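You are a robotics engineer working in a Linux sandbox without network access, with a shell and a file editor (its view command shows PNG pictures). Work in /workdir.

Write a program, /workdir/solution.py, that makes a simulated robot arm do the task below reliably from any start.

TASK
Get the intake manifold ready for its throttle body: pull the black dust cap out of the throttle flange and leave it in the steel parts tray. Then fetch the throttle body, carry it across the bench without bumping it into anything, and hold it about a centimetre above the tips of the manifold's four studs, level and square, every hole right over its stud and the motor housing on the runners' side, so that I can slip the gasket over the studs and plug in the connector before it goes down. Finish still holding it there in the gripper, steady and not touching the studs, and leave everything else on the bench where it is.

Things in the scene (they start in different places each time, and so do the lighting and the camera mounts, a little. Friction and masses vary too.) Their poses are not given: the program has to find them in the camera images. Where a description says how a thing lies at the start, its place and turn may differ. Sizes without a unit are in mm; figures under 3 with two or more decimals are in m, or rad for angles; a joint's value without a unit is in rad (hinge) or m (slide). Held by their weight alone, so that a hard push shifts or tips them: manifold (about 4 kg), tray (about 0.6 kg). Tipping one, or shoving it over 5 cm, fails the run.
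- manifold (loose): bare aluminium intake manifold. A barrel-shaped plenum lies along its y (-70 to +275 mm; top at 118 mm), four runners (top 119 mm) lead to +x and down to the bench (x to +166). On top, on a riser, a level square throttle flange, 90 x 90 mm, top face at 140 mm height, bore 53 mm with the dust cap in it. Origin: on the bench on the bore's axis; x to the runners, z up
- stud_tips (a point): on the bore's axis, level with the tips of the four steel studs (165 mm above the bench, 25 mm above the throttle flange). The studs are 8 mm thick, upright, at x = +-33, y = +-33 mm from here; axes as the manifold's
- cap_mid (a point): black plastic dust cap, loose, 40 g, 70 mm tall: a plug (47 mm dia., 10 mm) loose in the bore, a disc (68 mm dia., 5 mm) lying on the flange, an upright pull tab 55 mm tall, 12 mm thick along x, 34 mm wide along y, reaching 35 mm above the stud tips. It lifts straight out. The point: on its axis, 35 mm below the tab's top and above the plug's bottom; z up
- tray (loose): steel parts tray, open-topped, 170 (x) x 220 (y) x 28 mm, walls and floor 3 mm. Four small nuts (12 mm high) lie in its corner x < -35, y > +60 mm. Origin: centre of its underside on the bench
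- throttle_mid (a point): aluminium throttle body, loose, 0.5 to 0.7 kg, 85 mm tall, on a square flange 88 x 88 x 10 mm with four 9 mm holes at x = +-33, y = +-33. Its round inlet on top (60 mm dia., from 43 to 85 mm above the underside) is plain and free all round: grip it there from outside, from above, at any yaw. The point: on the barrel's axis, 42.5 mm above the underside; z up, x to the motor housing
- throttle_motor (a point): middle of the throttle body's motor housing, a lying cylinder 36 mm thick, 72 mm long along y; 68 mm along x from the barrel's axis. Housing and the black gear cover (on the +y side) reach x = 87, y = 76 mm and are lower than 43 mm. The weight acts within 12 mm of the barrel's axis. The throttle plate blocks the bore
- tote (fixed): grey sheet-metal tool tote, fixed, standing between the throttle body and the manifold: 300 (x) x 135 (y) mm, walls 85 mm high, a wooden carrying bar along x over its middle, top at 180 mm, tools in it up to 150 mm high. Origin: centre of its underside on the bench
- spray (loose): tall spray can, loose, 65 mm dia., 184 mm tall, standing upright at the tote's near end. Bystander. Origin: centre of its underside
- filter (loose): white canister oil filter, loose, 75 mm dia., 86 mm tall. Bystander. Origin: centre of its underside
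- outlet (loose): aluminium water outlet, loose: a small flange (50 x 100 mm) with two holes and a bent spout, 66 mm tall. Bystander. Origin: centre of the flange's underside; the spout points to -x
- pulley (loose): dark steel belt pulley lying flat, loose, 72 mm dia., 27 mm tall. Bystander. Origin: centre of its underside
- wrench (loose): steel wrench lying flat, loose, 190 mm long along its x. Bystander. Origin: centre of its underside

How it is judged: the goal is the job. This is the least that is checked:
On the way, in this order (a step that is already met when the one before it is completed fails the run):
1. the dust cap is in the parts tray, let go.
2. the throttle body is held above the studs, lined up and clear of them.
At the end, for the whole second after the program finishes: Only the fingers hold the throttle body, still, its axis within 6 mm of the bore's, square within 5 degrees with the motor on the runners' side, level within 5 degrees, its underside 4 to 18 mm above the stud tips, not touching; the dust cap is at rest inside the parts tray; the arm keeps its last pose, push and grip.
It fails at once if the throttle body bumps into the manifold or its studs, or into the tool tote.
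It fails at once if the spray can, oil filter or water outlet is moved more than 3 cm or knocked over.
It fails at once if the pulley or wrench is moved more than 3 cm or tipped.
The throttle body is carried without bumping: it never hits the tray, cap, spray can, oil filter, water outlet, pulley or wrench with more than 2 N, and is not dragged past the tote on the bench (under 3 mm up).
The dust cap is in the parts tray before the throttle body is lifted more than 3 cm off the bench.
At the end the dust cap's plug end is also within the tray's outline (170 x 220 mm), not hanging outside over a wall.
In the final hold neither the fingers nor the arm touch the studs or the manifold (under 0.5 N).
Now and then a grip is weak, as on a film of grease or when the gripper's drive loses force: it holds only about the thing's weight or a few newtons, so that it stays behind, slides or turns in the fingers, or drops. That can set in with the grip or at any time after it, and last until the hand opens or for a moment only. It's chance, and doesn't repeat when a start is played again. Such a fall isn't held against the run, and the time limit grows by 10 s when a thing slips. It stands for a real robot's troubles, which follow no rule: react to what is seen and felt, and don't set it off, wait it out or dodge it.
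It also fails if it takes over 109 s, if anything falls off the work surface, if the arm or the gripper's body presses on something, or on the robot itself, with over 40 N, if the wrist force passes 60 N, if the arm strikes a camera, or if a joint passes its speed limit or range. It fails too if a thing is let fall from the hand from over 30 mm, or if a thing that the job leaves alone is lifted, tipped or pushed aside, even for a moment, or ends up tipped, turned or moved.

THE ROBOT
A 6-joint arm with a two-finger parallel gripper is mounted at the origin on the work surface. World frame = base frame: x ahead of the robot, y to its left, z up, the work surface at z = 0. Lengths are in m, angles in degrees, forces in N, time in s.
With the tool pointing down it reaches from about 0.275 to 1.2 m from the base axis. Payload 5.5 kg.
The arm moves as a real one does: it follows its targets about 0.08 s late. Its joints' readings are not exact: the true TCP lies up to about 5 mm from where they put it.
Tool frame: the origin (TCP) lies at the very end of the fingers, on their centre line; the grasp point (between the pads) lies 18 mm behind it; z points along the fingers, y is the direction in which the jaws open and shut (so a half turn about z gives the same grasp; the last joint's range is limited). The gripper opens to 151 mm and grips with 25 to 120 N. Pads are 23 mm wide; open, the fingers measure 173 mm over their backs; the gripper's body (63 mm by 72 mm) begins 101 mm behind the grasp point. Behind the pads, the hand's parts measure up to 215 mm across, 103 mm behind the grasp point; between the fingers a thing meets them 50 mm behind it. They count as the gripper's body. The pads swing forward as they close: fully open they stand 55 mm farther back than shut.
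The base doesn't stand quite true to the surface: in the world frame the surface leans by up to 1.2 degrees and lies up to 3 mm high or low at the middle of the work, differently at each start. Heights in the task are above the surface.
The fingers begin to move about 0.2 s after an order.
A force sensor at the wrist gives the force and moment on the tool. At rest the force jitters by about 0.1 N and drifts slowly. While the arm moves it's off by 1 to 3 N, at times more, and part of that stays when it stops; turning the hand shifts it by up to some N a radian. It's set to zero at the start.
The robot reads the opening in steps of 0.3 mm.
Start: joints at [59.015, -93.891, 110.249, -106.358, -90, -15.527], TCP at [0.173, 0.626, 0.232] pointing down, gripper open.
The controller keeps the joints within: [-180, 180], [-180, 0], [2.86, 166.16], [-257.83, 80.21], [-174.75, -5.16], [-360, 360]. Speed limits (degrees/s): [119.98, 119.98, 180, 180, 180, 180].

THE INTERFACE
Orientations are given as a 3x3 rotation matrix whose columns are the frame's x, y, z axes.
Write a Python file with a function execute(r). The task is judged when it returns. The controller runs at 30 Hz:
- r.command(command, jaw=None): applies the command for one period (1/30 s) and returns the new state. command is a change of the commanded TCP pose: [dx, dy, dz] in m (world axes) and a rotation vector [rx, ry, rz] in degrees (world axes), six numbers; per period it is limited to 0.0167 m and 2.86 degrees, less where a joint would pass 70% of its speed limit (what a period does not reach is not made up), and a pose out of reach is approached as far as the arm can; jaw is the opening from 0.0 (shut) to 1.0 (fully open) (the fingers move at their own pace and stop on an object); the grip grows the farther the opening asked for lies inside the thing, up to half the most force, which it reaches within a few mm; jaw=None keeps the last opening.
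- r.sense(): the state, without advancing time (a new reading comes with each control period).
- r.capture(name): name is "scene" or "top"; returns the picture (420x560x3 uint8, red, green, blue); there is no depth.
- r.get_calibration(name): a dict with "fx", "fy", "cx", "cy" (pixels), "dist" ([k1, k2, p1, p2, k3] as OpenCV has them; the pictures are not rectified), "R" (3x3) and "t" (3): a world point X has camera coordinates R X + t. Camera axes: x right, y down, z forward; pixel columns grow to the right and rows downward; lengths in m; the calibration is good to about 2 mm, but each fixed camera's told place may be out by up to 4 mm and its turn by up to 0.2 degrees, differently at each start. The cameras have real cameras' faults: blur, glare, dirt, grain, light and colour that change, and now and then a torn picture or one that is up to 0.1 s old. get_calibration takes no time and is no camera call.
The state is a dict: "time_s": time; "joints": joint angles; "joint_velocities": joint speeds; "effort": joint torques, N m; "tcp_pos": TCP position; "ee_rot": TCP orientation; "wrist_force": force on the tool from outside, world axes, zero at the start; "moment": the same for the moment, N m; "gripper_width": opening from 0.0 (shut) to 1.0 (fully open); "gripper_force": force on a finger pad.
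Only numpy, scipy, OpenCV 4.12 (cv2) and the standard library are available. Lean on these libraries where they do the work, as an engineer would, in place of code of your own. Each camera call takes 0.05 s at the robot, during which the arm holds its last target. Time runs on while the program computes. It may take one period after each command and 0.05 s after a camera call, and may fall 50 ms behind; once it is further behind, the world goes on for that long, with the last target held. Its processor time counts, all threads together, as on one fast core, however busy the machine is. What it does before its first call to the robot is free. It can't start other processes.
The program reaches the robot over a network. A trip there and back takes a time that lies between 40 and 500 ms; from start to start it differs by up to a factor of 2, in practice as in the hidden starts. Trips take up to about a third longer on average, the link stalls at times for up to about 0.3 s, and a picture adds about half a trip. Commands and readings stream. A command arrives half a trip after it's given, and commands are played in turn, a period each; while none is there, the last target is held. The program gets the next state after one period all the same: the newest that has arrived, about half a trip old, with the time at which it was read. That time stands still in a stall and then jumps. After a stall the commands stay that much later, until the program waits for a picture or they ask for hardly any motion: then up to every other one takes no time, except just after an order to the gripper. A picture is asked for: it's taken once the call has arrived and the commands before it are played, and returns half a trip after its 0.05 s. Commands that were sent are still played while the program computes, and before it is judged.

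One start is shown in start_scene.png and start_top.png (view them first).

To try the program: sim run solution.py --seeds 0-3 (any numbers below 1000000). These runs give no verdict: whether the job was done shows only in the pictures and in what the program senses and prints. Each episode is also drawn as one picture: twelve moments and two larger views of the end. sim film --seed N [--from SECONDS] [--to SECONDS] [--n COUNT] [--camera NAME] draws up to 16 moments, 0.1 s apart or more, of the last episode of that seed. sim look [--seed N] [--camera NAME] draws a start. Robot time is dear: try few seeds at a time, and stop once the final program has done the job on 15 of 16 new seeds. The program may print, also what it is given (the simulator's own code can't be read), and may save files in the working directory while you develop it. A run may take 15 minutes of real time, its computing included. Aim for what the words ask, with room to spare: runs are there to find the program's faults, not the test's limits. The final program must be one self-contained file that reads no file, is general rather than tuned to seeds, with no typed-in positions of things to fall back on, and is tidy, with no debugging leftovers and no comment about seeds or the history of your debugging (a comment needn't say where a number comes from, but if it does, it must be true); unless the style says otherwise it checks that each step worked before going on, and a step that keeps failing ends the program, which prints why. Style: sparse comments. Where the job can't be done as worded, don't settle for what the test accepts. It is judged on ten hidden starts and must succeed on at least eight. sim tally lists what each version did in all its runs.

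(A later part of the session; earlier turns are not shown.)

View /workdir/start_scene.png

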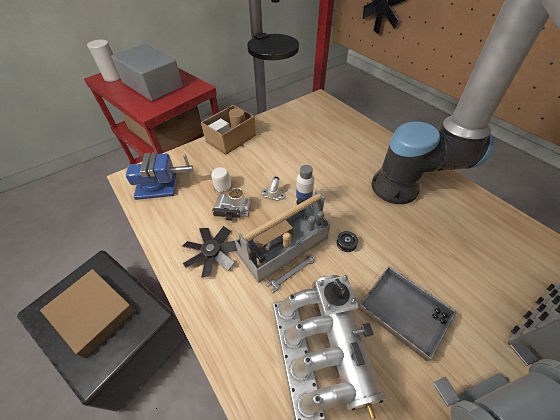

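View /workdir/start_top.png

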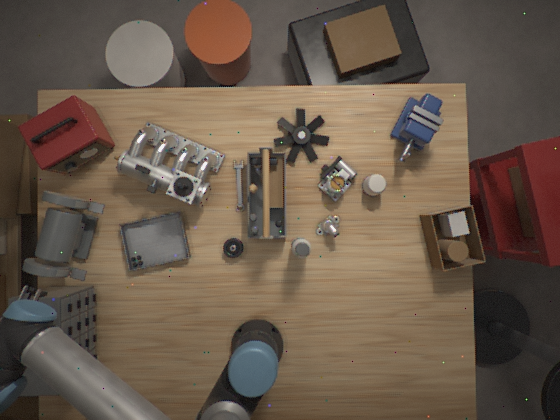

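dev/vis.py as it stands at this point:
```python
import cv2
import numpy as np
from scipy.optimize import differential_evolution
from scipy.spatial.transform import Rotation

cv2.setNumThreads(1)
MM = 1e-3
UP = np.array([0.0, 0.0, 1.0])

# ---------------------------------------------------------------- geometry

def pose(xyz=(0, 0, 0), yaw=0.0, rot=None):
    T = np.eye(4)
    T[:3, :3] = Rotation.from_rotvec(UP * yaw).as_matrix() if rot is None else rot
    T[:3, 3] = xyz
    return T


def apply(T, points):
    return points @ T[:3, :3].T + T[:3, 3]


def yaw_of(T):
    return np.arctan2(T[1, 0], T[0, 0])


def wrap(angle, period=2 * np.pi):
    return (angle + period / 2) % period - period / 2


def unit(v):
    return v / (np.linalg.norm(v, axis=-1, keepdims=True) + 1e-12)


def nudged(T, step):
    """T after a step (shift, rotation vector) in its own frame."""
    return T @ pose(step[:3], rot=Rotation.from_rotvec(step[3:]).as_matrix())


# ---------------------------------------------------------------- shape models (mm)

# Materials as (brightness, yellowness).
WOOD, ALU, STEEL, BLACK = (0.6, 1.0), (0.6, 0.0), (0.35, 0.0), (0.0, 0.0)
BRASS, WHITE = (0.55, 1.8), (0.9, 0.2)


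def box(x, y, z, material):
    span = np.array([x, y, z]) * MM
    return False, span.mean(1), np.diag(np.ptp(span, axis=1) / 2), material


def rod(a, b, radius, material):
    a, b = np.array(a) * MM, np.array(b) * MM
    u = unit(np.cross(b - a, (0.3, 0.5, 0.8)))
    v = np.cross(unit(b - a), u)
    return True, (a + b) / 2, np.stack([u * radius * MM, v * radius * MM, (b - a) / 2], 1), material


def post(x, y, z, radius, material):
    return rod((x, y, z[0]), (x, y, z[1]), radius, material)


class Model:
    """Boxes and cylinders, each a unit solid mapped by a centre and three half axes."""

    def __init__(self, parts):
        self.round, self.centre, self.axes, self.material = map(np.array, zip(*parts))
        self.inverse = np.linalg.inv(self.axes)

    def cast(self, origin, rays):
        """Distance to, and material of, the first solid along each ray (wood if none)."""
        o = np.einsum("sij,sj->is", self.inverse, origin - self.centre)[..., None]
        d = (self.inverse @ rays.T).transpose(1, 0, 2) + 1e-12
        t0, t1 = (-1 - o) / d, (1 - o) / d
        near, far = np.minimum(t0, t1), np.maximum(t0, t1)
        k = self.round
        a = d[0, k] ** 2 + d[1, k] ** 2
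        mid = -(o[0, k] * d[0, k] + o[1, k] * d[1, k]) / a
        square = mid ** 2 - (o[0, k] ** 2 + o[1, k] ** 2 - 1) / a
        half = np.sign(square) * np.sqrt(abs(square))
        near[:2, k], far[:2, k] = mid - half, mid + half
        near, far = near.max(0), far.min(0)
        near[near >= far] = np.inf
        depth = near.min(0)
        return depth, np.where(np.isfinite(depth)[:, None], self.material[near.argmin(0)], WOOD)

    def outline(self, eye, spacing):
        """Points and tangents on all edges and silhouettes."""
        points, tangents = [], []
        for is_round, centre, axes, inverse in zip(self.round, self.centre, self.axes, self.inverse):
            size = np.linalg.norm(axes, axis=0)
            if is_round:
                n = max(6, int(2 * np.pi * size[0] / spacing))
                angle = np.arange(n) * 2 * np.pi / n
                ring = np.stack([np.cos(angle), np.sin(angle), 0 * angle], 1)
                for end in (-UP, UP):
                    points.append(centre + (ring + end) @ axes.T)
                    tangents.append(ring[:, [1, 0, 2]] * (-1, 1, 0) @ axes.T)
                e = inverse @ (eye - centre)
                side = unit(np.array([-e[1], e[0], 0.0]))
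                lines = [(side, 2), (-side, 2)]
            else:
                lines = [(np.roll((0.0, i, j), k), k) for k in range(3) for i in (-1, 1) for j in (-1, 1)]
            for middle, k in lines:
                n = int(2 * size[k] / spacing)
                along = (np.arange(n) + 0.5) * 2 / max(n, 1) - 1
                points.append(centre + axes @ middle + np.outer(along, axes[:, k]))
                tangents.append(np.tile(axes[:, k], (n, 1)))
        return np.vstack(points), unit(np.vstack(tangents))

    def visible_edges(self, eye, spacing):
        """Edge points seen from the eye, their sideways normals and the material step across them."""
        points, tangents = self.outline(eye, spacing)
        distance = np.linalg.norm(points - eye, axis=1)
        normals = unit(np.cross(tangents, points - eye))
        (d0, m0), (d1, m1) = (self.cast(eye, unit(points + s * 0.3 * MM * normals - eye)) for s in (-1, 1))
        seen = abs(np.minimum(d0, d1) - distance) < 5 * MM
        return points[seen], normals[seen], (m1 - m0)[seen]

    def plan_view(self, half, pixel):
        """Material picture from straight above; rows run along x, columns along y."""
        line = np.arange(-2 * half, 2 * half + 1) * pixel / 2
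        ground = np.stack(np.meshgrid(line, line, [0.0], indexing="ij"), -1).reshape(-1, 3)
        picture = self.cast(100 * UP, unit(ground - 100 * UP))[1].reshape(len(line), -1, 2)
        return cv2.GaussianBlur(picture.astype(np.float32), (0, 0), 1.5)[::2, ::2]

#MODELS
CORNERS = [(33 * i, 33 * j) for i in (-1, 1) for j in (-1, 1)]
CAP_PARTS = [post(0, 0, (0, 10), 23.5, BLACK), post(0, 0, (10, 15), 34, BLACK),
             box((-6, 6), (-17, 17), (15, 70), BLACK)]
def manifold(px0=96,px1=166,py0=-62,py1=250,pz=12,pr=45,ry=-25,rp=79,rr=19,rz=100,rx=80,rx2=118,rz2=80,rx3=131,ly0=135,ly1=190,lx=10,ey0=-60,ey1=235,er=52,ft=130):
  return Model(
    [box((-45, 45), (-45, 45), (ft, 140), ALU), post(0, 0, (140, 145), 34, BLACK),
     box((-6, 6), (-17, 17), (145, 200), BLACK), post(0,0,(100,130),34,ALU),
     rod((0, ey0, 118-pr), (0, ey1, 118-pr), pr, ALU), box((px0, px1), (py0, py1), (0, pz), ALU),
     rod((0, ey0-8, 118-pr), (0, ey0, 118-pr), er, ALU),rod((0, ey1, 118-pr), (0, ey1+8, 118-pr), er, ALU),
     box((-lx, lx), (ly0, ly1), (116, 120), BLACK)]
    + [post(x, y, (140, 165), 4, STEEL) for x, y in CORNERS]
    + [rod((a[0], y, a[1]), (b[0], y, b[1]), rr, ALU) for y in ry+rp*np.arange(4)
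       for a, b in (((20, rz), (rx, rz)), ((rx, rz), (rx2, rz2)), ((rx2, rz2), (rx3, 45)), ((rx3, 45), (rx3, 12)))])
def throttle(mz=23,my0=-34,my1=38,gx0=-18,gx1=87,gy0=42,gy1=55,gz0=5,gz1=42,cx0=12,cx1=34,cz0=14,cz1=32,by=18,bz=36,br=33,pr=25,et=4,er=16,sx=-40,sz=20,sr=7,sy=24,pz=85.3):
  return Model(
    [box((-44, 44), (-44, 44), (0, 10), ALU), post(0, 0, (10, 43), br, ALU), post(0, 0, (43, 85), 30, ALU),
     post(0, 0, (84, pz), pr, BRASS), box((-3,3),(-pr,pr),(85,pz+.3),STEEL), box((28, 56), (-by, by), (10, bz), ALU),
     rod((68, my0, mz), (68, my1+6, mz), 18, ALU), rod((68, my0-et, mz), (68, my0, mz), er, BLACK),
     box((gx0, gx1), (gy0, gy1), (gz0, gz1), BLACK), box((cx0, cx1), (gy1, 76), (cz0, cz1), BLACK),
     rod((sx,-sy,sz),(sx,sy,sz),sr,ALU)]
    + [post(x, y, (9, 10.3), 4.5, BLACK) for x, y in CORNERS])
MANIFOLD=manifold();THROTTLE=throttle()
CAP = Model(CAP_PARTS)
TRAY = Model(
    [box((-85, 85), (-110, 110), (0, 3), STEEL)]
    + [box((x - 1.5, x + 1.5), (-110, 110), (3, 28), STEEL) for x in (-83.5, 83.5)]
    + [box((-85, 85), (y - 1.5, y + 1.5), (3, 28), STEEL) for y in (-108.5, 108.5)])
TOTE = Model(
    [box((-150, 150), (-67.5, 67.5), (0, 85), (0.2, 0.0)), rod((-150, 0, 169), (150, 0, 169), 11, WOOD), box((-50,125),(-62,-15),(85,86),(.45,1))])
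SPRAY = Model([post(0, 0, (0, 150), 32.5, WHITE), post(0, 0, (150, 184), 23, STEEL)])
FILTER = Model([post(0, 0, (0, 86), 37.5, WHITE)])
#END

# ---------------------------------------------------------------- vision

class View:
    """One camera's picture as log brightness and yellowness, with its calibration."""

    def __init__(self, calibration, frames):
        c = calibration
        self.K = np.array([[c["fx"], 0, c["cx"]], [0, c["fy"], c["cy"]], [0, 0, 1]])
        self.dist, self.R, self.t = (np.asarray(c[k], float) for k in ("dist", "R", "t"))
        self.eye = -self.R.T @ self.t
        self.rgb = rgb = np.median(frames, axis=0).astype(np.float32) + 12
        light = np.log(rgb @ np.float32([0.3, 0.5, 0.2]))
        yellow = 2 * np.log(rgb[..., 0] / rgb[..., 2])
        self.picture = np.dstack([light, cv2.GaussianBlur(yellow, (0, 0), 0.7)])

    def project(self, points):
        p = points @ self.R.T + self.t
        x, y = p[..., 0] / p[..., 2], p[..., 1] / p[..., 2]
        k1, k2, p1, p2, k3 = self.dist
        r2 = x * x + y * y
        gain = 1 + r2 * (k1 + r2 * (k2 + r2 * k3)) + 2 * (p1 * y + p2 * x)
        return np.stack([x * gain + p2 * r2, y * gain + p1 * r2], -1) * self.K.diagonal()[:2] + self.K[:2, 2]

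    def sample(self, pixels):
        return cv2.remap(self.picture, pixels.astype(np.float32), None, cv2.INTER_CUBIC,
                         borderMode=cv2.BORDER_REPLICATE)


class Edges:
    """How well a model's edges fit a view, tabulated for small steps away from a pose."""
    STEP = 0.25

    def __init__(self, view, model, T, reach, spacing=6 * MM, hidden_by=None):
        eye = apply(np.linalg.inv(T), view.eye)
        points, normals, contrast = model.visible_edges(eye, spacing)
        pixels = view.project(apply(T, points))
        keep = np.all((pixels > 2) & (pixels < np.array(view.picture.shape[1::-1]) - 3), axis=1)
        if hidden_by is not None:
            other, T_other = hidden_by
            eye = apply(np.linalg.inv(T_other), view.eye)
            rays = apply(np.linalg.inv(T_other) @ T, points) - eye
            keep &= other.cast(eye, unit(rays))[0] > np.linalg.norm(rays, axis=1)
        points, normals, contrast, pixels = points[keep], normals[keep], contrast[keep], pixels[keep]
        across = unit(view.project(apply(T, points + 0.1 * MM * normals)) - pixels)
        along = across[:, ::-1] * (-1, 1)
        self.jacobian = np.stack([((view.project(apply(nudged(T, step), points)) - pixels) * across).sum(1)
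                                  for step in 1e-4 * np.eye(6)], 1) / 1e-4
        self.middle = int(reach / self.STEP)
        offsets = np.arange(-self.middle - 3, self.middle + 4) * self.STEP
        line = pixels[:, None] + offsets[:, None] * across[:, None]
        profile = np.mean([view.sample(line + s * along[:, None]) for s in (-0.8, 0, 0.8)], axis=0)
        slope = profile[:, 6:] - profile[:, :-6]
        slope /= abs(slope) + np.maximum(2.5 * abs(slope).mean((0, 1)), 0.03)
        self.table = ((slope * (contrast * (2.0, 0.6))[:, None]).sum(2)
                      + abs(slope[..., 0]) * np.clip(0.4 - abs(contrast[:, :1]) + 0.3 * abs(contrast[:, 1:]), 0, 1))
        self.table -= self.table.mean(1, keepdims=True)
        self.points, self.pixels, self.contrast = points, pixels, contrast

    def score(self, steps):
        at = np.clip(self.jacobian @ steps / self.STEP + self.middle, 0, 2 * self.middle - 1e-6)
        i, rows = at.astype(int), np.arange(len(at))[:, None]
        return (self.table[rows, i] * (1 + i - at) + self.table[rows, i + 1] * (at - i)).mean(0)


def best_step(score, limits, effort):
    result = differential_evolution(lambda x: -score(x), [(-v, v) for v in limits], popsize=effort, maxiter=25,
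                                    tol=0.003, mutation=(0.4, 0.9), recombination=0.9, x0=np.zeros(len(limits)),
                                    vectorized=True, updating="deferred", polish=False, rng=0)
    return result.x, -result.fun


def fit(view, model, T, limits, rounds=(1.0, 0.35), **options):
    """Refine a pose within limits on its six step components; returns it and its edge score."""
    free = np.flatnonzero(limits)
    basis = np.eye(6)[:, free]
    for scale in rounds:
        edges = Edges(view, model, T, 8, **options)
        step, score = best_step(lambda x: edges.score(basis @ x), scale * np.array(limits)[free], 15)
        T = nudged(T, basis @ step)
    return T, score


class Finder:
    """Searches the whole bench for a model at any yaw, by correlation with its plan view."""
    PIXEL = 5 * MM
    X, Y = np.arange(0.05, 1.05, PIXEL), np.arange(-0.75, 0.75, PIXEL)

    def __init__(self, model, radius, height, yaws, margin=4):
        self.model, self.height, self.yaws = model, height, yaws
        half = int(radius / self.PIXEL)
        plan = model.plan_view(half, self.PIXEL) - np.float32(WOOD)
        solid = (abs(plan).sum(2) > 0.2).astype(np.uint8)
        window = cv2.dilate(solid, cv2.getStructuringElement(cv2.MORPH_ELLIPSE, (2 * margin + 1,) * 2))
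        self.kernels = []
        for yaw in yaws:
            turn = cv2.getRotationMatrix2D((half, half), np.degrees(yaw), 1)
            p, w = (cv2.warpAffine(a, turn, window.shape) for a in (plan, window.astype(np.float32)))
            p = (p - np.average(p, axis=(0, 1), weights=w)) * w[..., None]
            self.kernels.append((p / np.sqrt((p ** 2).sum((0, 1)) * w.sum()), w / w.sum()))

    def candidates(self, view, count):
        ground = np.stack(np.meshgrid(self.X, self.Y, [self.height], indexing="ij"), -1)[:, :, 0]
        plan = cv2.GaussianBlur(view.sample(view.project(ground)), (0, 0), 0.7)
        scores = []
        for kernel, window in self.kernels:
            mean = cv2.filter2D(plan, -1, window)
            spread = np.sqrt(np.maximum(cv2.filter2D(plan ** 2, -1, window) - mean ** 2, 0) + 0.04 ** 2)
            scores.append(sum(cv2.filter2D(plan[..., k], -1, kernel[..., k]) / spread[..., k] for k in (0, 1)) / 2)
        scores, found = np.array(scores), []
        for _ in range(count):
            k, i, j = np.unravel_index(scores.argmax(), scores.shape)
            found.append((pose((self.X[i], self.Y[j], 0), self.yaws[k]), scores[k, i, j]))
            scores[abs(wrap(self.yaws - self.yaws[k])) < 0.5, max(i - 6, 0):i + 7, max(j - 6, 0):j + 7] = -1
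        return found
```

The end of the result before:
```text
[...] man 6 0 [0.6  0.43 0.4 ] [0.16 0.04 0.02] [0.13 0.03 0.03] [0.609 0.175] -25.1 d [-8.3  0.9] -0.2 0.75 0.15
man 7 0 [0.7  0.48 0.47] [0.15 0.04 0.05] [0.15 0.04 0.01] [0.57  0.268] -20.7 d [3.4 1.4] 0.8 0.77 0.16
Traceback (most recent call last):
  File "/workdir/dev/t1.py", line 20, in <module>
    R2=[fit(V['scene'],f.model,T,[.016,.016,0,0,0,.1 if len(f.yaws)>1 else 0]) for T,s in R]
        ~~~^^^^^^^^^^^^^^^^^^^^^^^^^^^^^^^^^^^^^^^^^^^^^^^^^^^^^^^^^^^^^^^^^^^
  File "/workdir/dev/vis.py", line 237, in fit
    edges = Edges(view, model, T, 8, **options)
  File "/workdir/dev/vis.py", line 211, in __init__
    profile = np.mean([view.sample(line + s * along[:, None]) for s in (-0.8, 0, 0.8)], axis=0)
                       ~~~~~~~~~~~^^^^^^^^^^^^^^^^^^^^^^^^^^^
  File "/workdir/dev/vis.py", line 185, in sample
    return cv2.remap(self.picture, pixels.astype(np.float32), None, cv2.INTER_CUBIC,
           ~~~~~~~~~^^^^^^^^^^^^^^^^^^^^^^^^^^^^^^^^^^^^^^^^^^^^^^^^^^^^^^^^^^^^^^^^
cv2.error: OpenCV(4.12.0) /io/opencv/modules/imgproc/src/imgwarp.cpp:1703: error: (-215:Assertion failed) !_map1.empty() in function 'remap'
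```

```bash
cd /workdir; python3 - <<'E'
s=open('dev/vis.py').read()
s=s.replace("        points, normals, contrast, pixels = points[keep], normals[keep], contrast[keep], pixels[keep]\n","")
s=s.replace("        self.table -= self.table.mean(1, keepdims=True)\n","        self.table = (self.table - self.table.mean(1, keepdims=True)) * keep[:, None] / max(keep.mean(), 0.4)\n")
s=s.replace("= points, pixels, contrast\n","= points[keep], pixels[keep], contrast[keep]\n")
open('dev/vis.py','w').write(s)
E
export OPENBLAS_NUM_THREADS=1; python3 dev/t1.py
```

View /tmp/tb_scene.png

```text
man 0 0 [0.55 0.42 0.42] [0.16 0.04 0.04] [0.13 0.04 0.02] [0.641 0.245] -31.6 d [-10.2  -5.6] 0.9 0.76 0.14
man 1 0 [0.56 0.4  0.39] [0.13 0.02 0.05] [0.14 0.04 0.04] [0.542 0.223] -4.3 d [ 5.5 -7. ] 1.2 0.73 0.15
man 2 0 [0.57 0.49 0.43] [0.15 0.04 0.04] [0.14 0.02 0.05] [0.63  0.179] -29.3 d [-8.4  3.4] 0.5 0.79 0.16
man 3 1 [0.46 0.44 0.42] [0.04 0.14 0.03] [0.02 0.11 0.03] [0.582 0.271] -24.5 d [-0.4 -4.4] 2.0 0.80 0.15
man 4 0 [0.53 0.46 0.38] [0.13 0.05 0.03] [0.14 0.02 0.02] [0.618 0.102] -15.6 d [-1.1  3.4] 0.8 0.82 0.17
man 5 0 [0.68 0.46 0.46] [0.15 0.05 0.03] [0.17 0.05 0.04] [0.598 0.168] -29.0 d [-3.5 -1.6] 0.4 0.76 0.14
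man 6 0 [0.6  0.43 0.4 ] [0.16 0.04 0.02] [0.13 0.03 0.03] [0.609 0.175] -25.1 d [-8.3  0.9] -0.2 0.72 0.15
man 7 0 [0.7  0.48 0.47] [0.15 0.04 0.05] [0.15 0.04 0.01] [0.57  0.268] -20.7 d [3.4 1.4] 0.8 0.77 0.16
man 8 0 [0.58 0.37 0.37] [0.16 0.03 0.02] [0.16 0.05 0.  ] [0.5   0.151] -9.0 d [4.5 3.3] 0.6 0.75 0.17
man 9 0 [0.5  0.5  0.39] [0.1  0.05 0.05] [0.12 0.02 0.02] [0.587 0.237] -10.3 d [-5.5  3.9] 2.1 0.74 0.16
man 10 0 [0.58 0.42 0.39] [0.13 0.04 0.02] [0.12 0.03 0.01] [0.49  0.276] -30.3 d [5.3 3.2] 0.0 0.77 0.16
man 11 0 [0.51 0.48 0.46] [0.15 0.04 0.04] [0.18 0.02 0.02] [0.663 0.236] -26.6 d [ 1.  -0.9] 0.2 0.79 0.17
man 12 0 [0.57 0.4  0.37] [0.14 0.03 0.03] [0.14 0.04 0.03] [0.673 0.167] -27.1 d [2.3 1.4] 0.7 0.78 0.16
man 13 2 [0.43 0.42 0.42] [0.04 0.03 0.13] [0.02 0.07 0.14] [0.671 0.206] -24.4 d [-9.4 -4.5] 1.5 0.76 0.17
man 14 0 [0.57 0.41 0.39] [0.14 0.02 0.04] [0.14 0.01 0.06] [0.578 0.13 ] -6.6 d [2.5 1.6] 0.0 0.79 0.18
man 15 0 [0.59 0.41 0.39] [0.16 0.02 0.04] [0.15 0.   0.02] [0.577 0.187] -30.1 d [ 1.1 -2.8] 0.3 0.76 0.17
tb 0 0 [0.82 0.5  0.5 ] [0.38 0.11 0.07] [0.22 0.09 0.05] [ 0.415 -0.232] 48.3 d [-10.   -5.3] 1.3 0.56 0.08
tb 1 0 [0.76 0.56 0.47] [0.34 0.14 0.14] [0.23 0.12 0.11] [ 0.455 -0.235] -172.4 d [ 7.2 -7.2] 0.5 0.57 0.09
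tb 2 0 [0.74 0.52 0.49] [0.31 0.15 0.07] [0.25 0.17 0.04] [ 0.5   -0.418] -45.1 d [-1.8 14.6] -0.2 0.55 0.09
tb 3 0 [0.71 0.53 0.49] [0.33 0.15 0.08] [0.25 0.14 0.03] [ 0.626 -0.184] -31.1 d [ 3.3 -3.1] -0.1 0.56 0.09
tb 4 0 [0.75 0.5  0.47] [0.32 0.13 0.07] [0.19 0.11 0.09] [ 0.545 -0.358] 31.5 d [2.5 6.7] -0.8 0.59 0.09
tb 5 0 [0.8  0.56 0.51] [0.35 0.14 0.06] [0.24 0.1  0.08] [ 0.542 -0.328] -159.8 d [-5.1 -9.7] 1.2 0.56 0.08
tb 6 0 [0.75 0.55 0.51] [0.29 0.11 0.08] [0.29 0.15 0.08] [ 0.563 -0.41 ] 150.2 d [-5.7  5.9] -0.7 0.55 0.09
tb 7 0 [0.79 0.52 0.51] [0.3  0.12 0.06] [0.28 0.18 0.05] [ 0.377 -0.297] -12.9 d [4.6 0.2] -0.2 0.56 0.09
tb 8 0 [0.63 0.52 0.49] [0.32 0.06 0.07] [0.18 0.04 0.02] [ 0.566 -0.427] 57.4 d [2.8 0.9] -0.6 0.58 0.09
tb 9 0 [0.78 0.56 0.52] [0.29 0.1  0.12] [0.2  0.11 0.1 ] [ 0.52  -0.271] -104.2 d [-5.9  4. ] -1.3 0.61 0.09
tb 10 0 [0.68 0.51 0.5 ] [0.3  0.14 0.05] [0.24 0.12 0.04] [ 0.469 -0.424] -130.4 d [3.6 1.9] 0.7 0.57 0.09
tb 11 0 [0.71 0.55 0.51] [0.26 0.14 0.08] [0.23 0.12 0.06] [ 0.386 -0.396] 4.6 d [-1.  -4.3] -2.2 0.60 0.10
tb 12 0 [0.77 0.52 0.51] [0.36 0.07 0.15] [0.17 0.08 0.09] [ 0.596 -0.275] 103.0 d [1.4 3.9] 0.1 0.57 0.10
tb 13 0 [0.73 0.51 0.49] [0.3  0.09 0.14] [0.2  0.06 0.08] [ 0.574 -0.333] 83.1 d [-8.8  0.7] -0.7 0.58 0.09
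tb 14 0 [0.64 0.54 0.52] [0.29 0.07 0.12] [0.23 0.05 0.11] [ 0.499 -0.394] 131.3 d [3.  3.6] 0.7 0.61 0.10
tb 15 0 [0.65 0.52 0.5 ] [0.26 0.08 0.08] [0.21 0.06 0.05] [ 0.48  -0.402] 72.5 d [3.4 5.7] 0.3 0.61 0.09
tray 0 2 [0.69 0.66 0.66] [0.06 0.07 0.12] [0.   0.   0.11] [ 1.043 -0.191] 0.5 d [-9.6  6.8] -0.9 0.27 0.09
tray 1 0 [0.65 0.63 0.61] [0.08 0.07 0.04] [0.18 0.2  0.03] [ 1.056 -0.206] 92.9 d [ 7.4 20.9] -3.1 0.28 0.10
tray 2 2 [0.72 0.7  0.7 ] [0.12 0.08 0.11] [0.   0.   0.11] [ 1.045 -0.184] 0.8 d [-10.1 -13.3] -0.9 0.27 0.09
tray 3 2 [0.66 0.65 0.65] [0.06 0.05 0.08] [0.   0.03 0.  ] [1.044 0.709] -0.8 d [ 0.8 10.1] -1.5 0.27 0.10
tray 4 2 [0.7  0.69 0.67] [0.07 0.08 0.1 ] [0.  0.  0.1] [ 1.045 -0.195] 1.3 d [ -4.3 -21.6] -1.3 0.28 0.10
tray 5 1 [0.63 0.62 0.6 ] [0.06 0.17 0.07] [0.04 0.14 0.05] [0.373 0.335] 5.6 d [-13.   -2.5] -0.6 0.28 0.10
tray 6 0 [0.68 0.67 0.66] [0.12 0.09 0.07] [0. 0. 0.] [1.046 0.657] -0.8 d [ 0.8 10.1] -1.5 0.27 0.09
tray 7 1 [0.59 0.57 0.53] [0.04 0.03 0.04] [0.02 0.06 0.02] [ 0.81  -0.596] 54.2 d [  7.4 -26.5] -1.9 0.27 0.10
tray 8 0 [0.62 0.59 0.56] [0.09 0.05 0.05] [0.19 0.03 0.06] [ 1.061 -0.22 ] 87.6 d [4.3 8.5] 1.8 0.26 0.09
tray 9 2 [0.64 0.63 0.63] [0.05 0.08 0.09] [0.02 0.08 0.11] [ 1.042 -0.185] 1.6 d [ -4.9 -13.4] -2.3 0.27 0.10
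tray 10 1 [0.68 0.65 0.63] [0.06 0.11 0.08] [0.02 0.11 0.1 ] [ 1.06  -0.228] 90.5 d [1.2 7.1] -0.7 0.28 0.10
tray 11 0 [0.58 0.58 0.56] [0.12 0.08 0.12] [0.12 0.1  0.12] [ 1.039 -0.199] 0.4 d [-1.3 -5.7] -0.7 0.28 0.11
tray 12 2 [0.63 0.63 0.61] [0.04 0.03 0.1 ] [0.03 0.05 0.19] [ 1.062 -0.226] 90.8 d [1.5 2. ] -1.1 0.27 0.10
tray 13 0 [0.72 0.71 0.69] [0.11 0.09 0.08] [0.25 0.07 0.06] [ 1.044 -0.198] 0.1 d [-7.6 -7.5] -0.6 0.27 0.10
tray 14 0 [0.65 0.63 0.62] [0.1  0.1  0.09] [0.1  0.1  0.12] [ 1.039 -0.197] -1.1 d [ -0.1 -15.7] 1.0 0.28 0.09
tray 15 0 [0.62 0.61 0.61] [0.12 0.13 0.08] [0.13 0.13 0.1 ] [ 1.037 -0.186] 0.7 d [ -1.6 -21.4] -0.9 0.28 0.10
tote 0 1 [0.54 0.52 0.49] [0.04 0.32 0.03] [0.06 0.21 0.05] [ 0.614 -0.02 ] -1.8 d [-11.4  -7.6] 0.2 0.53 0.10
tote 1 0 [0.79 0.63 0.58] [0.4 0.1 0.3] [0.23 0.06 0.16] [ 0.514 -0.07 ] -0.0 d [ 7.4 -8.7] 0.2 0.51 0.07
tote 2 0 [0.77 0.58 0.56] [0.29 0.1  0.24] [0.24 0.04 0.17] [ 0.618 -0.081] 0.8 d [-4.9  7.6] 0.0 0.52 0.08
tote 3 0 [0.69 0.57 0.52] [0.33 0.04 0.04] [0.26 0.04 0.05] [ 0.542 -0.011] 2.7 d [ 2.6 -5.2] -0.5 0.51 0.10
tote 4 0 [0.68 0.54 0.52] [0.38 0.34 0.34] [0.25 0.19 0.25] [ 0.616 -0.151] 2.7 d [4.1 1.5] -0.8 0.55 0.08
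tote 5 0 [0.8  0.59 0.59] [0.33 0.25 0.25] [0.16 0.09 0.13] [ 0.554 -0.096] 0.8 d [ -7.1 -10.5] -1.1 0.54 0.08
tote 6 0 [0.73 0.56 0.54] [0.27 0.25 0.22] [0.2  0.15 0.18] [ 0.572 -0.124] 1.4 d [-3.   2.4] -1.2 0.52 0.08
tote 7 0 [0.7  0.5  0.49] [0.33 0.28 0.03] [0.24 0.2  0.08] [0.538 0.013] 1.7 d [3.9 0.9] 0.8 0.54 0.09
tote 8 0 [0.66 0.47 0.46] [0.32 0.25 0.24] [0.14 0.09 0.1 ] [ 0.485 -0.155] -0.4 d [1.  1.1] -0.0 0.52 0.07
tote 9 0 [0.71 0.53 0.51] [0.42 0.06 0.14] [0.25 0.14 0.05] [ 0.535 -0.014] 1.8 d [-5.5  0.6] 0.8 0.52 0.08
tote 10 0 [0.69 0.55 0.49] [0.37 0.03 0.29] [0.24 0.05 0.17] [0.494 0.005] 2.1 d [ 4.1 -1.3] -0.2 0.52 0.09
tote 11 0 [0.75 0.59 0.53] [0.26 0.15 0.04] [0.18 0.09 0.04] [ 0.649 -0.065] -0.3 d [ 1.7 -5.6] -0.5 0.52 0.08
tote 12 0 [0.75 0.54 0.53] [0.24 0.2  0.05] [0.23 0.17 0.18] [ 0.624 -0.08 ] 4.2 d [ 7.  -1.4] -1.8 0.50 0.09
tote 13 0 [0.76 0.52 0.52] [0.32 0.05 0.26] [0.23 0.07 0.15] [ 0.623 -0.09 ] 0.5 d [-9.3 -1.8] -0.9 0.48 0.07
tote 14 0 [0.68 0.56 0.5 ] [0.34 0.2  0.24] [0.15 0.04 0.09] [ 0.541 -0.13 ] 0.9 d [ 3.6 -1.2] -1.1 0.48 0.07
tote 15 0 [0.62 0.52 0.46] [0.24 0.05 0.05] [0.18 0.06 0.06] [ 0.552 -0.093] 4.2 d [-2.9 -4.1] -2.0 0.50 0.10
spray 0 0 [0.58 0.51 0.49] [0.48 0.12 0.11] [0.27 0.09 0.1 ] [ 0.401 -0.069] 0.0 d [-12.2  -6.1] 0.0 0.02 0.03
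spray 1 0 [0.62 0.51 0.51] [0.29 0.1  0.05] [0.21 0.08 0.08] [0.356 0.074] 0.0 d [ 1.6 -9.3] 0.0 0.02 0.03
spray 2 0 [0.65 0.5  0.49] [0.33 0.1  0.09] [0.22 0.05 0.09] [ 0.351 -0.08 ] 0.0 d [-3.8  5.9] 0.0 0.02 0.03
spray 3 0 [0.56 0.52 0.46] [0.34 0.11 0.17] [0.28 0.05 0.1 ] [ 0.506 -0.178] 0.0 d [ 1.3 -5.1] 0.0 0.02 0.03
spray 4 0 [0.55 0.49 0.44] [0.43 0.09 0.12] [0.29 0.15 0.06] [ 0.35  -0.053] 0.0 d [3.2 5. ] 0.0 0.02 0.03
spray 5 0 [0.7  0.52 0.5 ] [0.35 0.13 0.12] [0.2  0.04 0.14] [ 0.306 -0.189] 0.0 d [-11.3 -14.3] 0.0 0.02 0.03
spray 6 0 [0.6  0.48 0.48] [0.35 0.14 0.07] [0.33 0.05 0.07] [ 0.36  -0.035] 0.0 d [-7.7  2.3] 0.0 0.02 0.03
spray 7 0 [0.7  0.52 0.49] [0.32 0.08 0.09] [0.19 0.08 0.06] [ 0.329 -0.095] 0.0 d [-1.6 -4.2] 0.0 0.02 0.03
spray 8 0 [0.55 0.48 0.48] [0.28 0.11 0.17] [0.18 0.05 0.05] [ 0.476 -0.015] 0.0 d [-0.9 -0.1] 0.0 0.02 0.03
spray 9 0 [0.66 0.51 0.45] [0.23 0.12 0.14] [0.2  0.07 0.12] [ 0.284 -0.177] 0.0 d [-7.4 -2. ] 0.0 0.02 0.03
spray 10 2 [0.49 0.49 0.47] [0.08 0.15 0.11] [0.03 0.1  0.17] [0.313 0.13 ] 0.0 d [-9.6 18.3] 0.0 0.02 0.03
spray 11 0 [0.6  0.54 0.49] [0.44 0.08 0.14] [0.2  0.05 0.06] [ 0.371 -0.085] 0.0 d [-0.7 -6. ] 0.0 0.02 0.03
spray 12 0 [0.63 0.52 0.46] [0.26 0.11 0.11] [0.25 0.14 0.12] [ 0.404 -0.112] 0.0 d [-5.  -0.3] 0.0 0.02 0.03
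spray 13 0 [0.56 0.51 0.46] [0.3  0.1  0.11] [0.18 0.08 0.11] [ 0.39  -0.057] 0.0 d [-12.6  -3.6] 0.0 0.02 0.03
spray 14 0 [0.55 0.49 0.48] [0.3  0.14 0.17] [0.25 0.12 0.07] [ 0.336 -0.013] 0.0 d [2.8 1.5] 0.0 0.02 0.03
spray 15 0 [0.59 0.55 0.49] [0.32 0.16 0.21] [0.25 0.06 0.04] [ 0.327 -0.183] 0.0 d [4.3 1.7] 0.0 0.02 0.03
filt 0 0 [0.86 0.69 0.6 ] [0.21 0.18 0.13] [0.17 0.28 0.06] [ 0.544 -0.45 ] 0.0 d [-4.3  0.8] 0.0 0.02 0.03
filt 1 0 [0.88 0.71 0.43] [0.26 0.13 0.12] [0.15 0.27 0.1 ] [ 0.514 -0.447] 0.0 d [13.6 -0.9] 0.0 0.02 0.03
filt 2 0 [0.84 0.66 0.57] [0.25 0.17 0.17] [0.17 0.28 0.  ] [ 0.451 -0.274] 0.0 d [-15.8  13.3] 0.0 0.02 0.03
filt 3 0 [0.84 0.72 0.66] [0.18 0.16 0.21] [0.15 0.24 0.23] [ 0.51  -0.441] 0.0 d [  9.4 -14.9] 0.0 0.02 0.02
filt 4 0 [0.84 0.62 0.61] [0.22 0.14 0.2 ] [0.17 0.   0.08] [ 0.521 -0.493] 0.0 d [8.  8.1] 0.0 0.02 0.03
filt 5 0 [0.79 0.64 0.49] [0.19 0.2  0.13] [0.17 0.21 0.04] [ 0.668 -0.276] 0.0 d [-4.4 11.7] 0.0 0.02 0.02
filt 6 0 [0.83 0.6  0.57] [0.33 0.19 0.07] [0.17 0.29 0.  ] [ 0.425 -0.253] 0.0 d [1. 7.] 0.0 0.02 0.03
filt 7 0 [0.86 0.59 0.49] [0.25 0.11 0.29] [0.2  0.29 0.07] [ 0.51 -0.44] 0.0 d [12.2  0.1] 0.0 0.02 0.03
filt 8 2 [0.7  0.67 0.6 ] [0.2  0.22 0.21] [0.15 0.11 0.31] [ 0.42  -0.719] 0.0 d [-3.5 -8.9] 0.0 0.02 0.03
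filt 9 0 [0.81 0.66 0.6 ] [0.19 0.19 0.19] [0.15 0.29 0.13] [ 0.556 -0.44 ] 0.0 d [-19.9 -14.7] 0.0 0.02 0.03
filt 10 0 [0.66 0.52 0.47] [0.27 0.19 0.18] [0.18 0.31 0.3 ] [ 0.599 -0.328] 0.0 d [16.2  3.3] 0.0 0.02 0.03
filt 11 0 [0.73 0.6  0.59] [0.17 0.2  0.16] [0.2  0.3  0.12] [ 0.667 -0.279] 0.0 d [-0.1 -8.7] 0.0 0.02 0.02
filt 12 0 [0.81 0.67 0.55] [0.27 0.18 0.15] [0.14 0.25 0.11] [ 0.435 -0.246] 0.0 d [4.2 1.4] 0.0 0.02 0.03
filt 13 0 [0.84 0.68 0.51] [0.21 0.15 0.07] [0.17 0.3  0.09] [ 0.58  -0.446] 0.0 d [4.6 0.3] 0.0 0.02 0.03
filt 14 0 [0.78 0.66 0.63] [0.19 0.17 0.13] [0.19 0.02 0.17] [ 0.562 -0.489] 0.0 d [  2.7 -17. ] 0.0 0.02 0.03
filt 15 2 [0.77 0.7  0.68] [0.13 0.12 0.2 ] [0.16 0.15 0.29] [ 0.431 -0.703] 0.0 d [-5.6  5.3] 0.0 0.02 0.03
```

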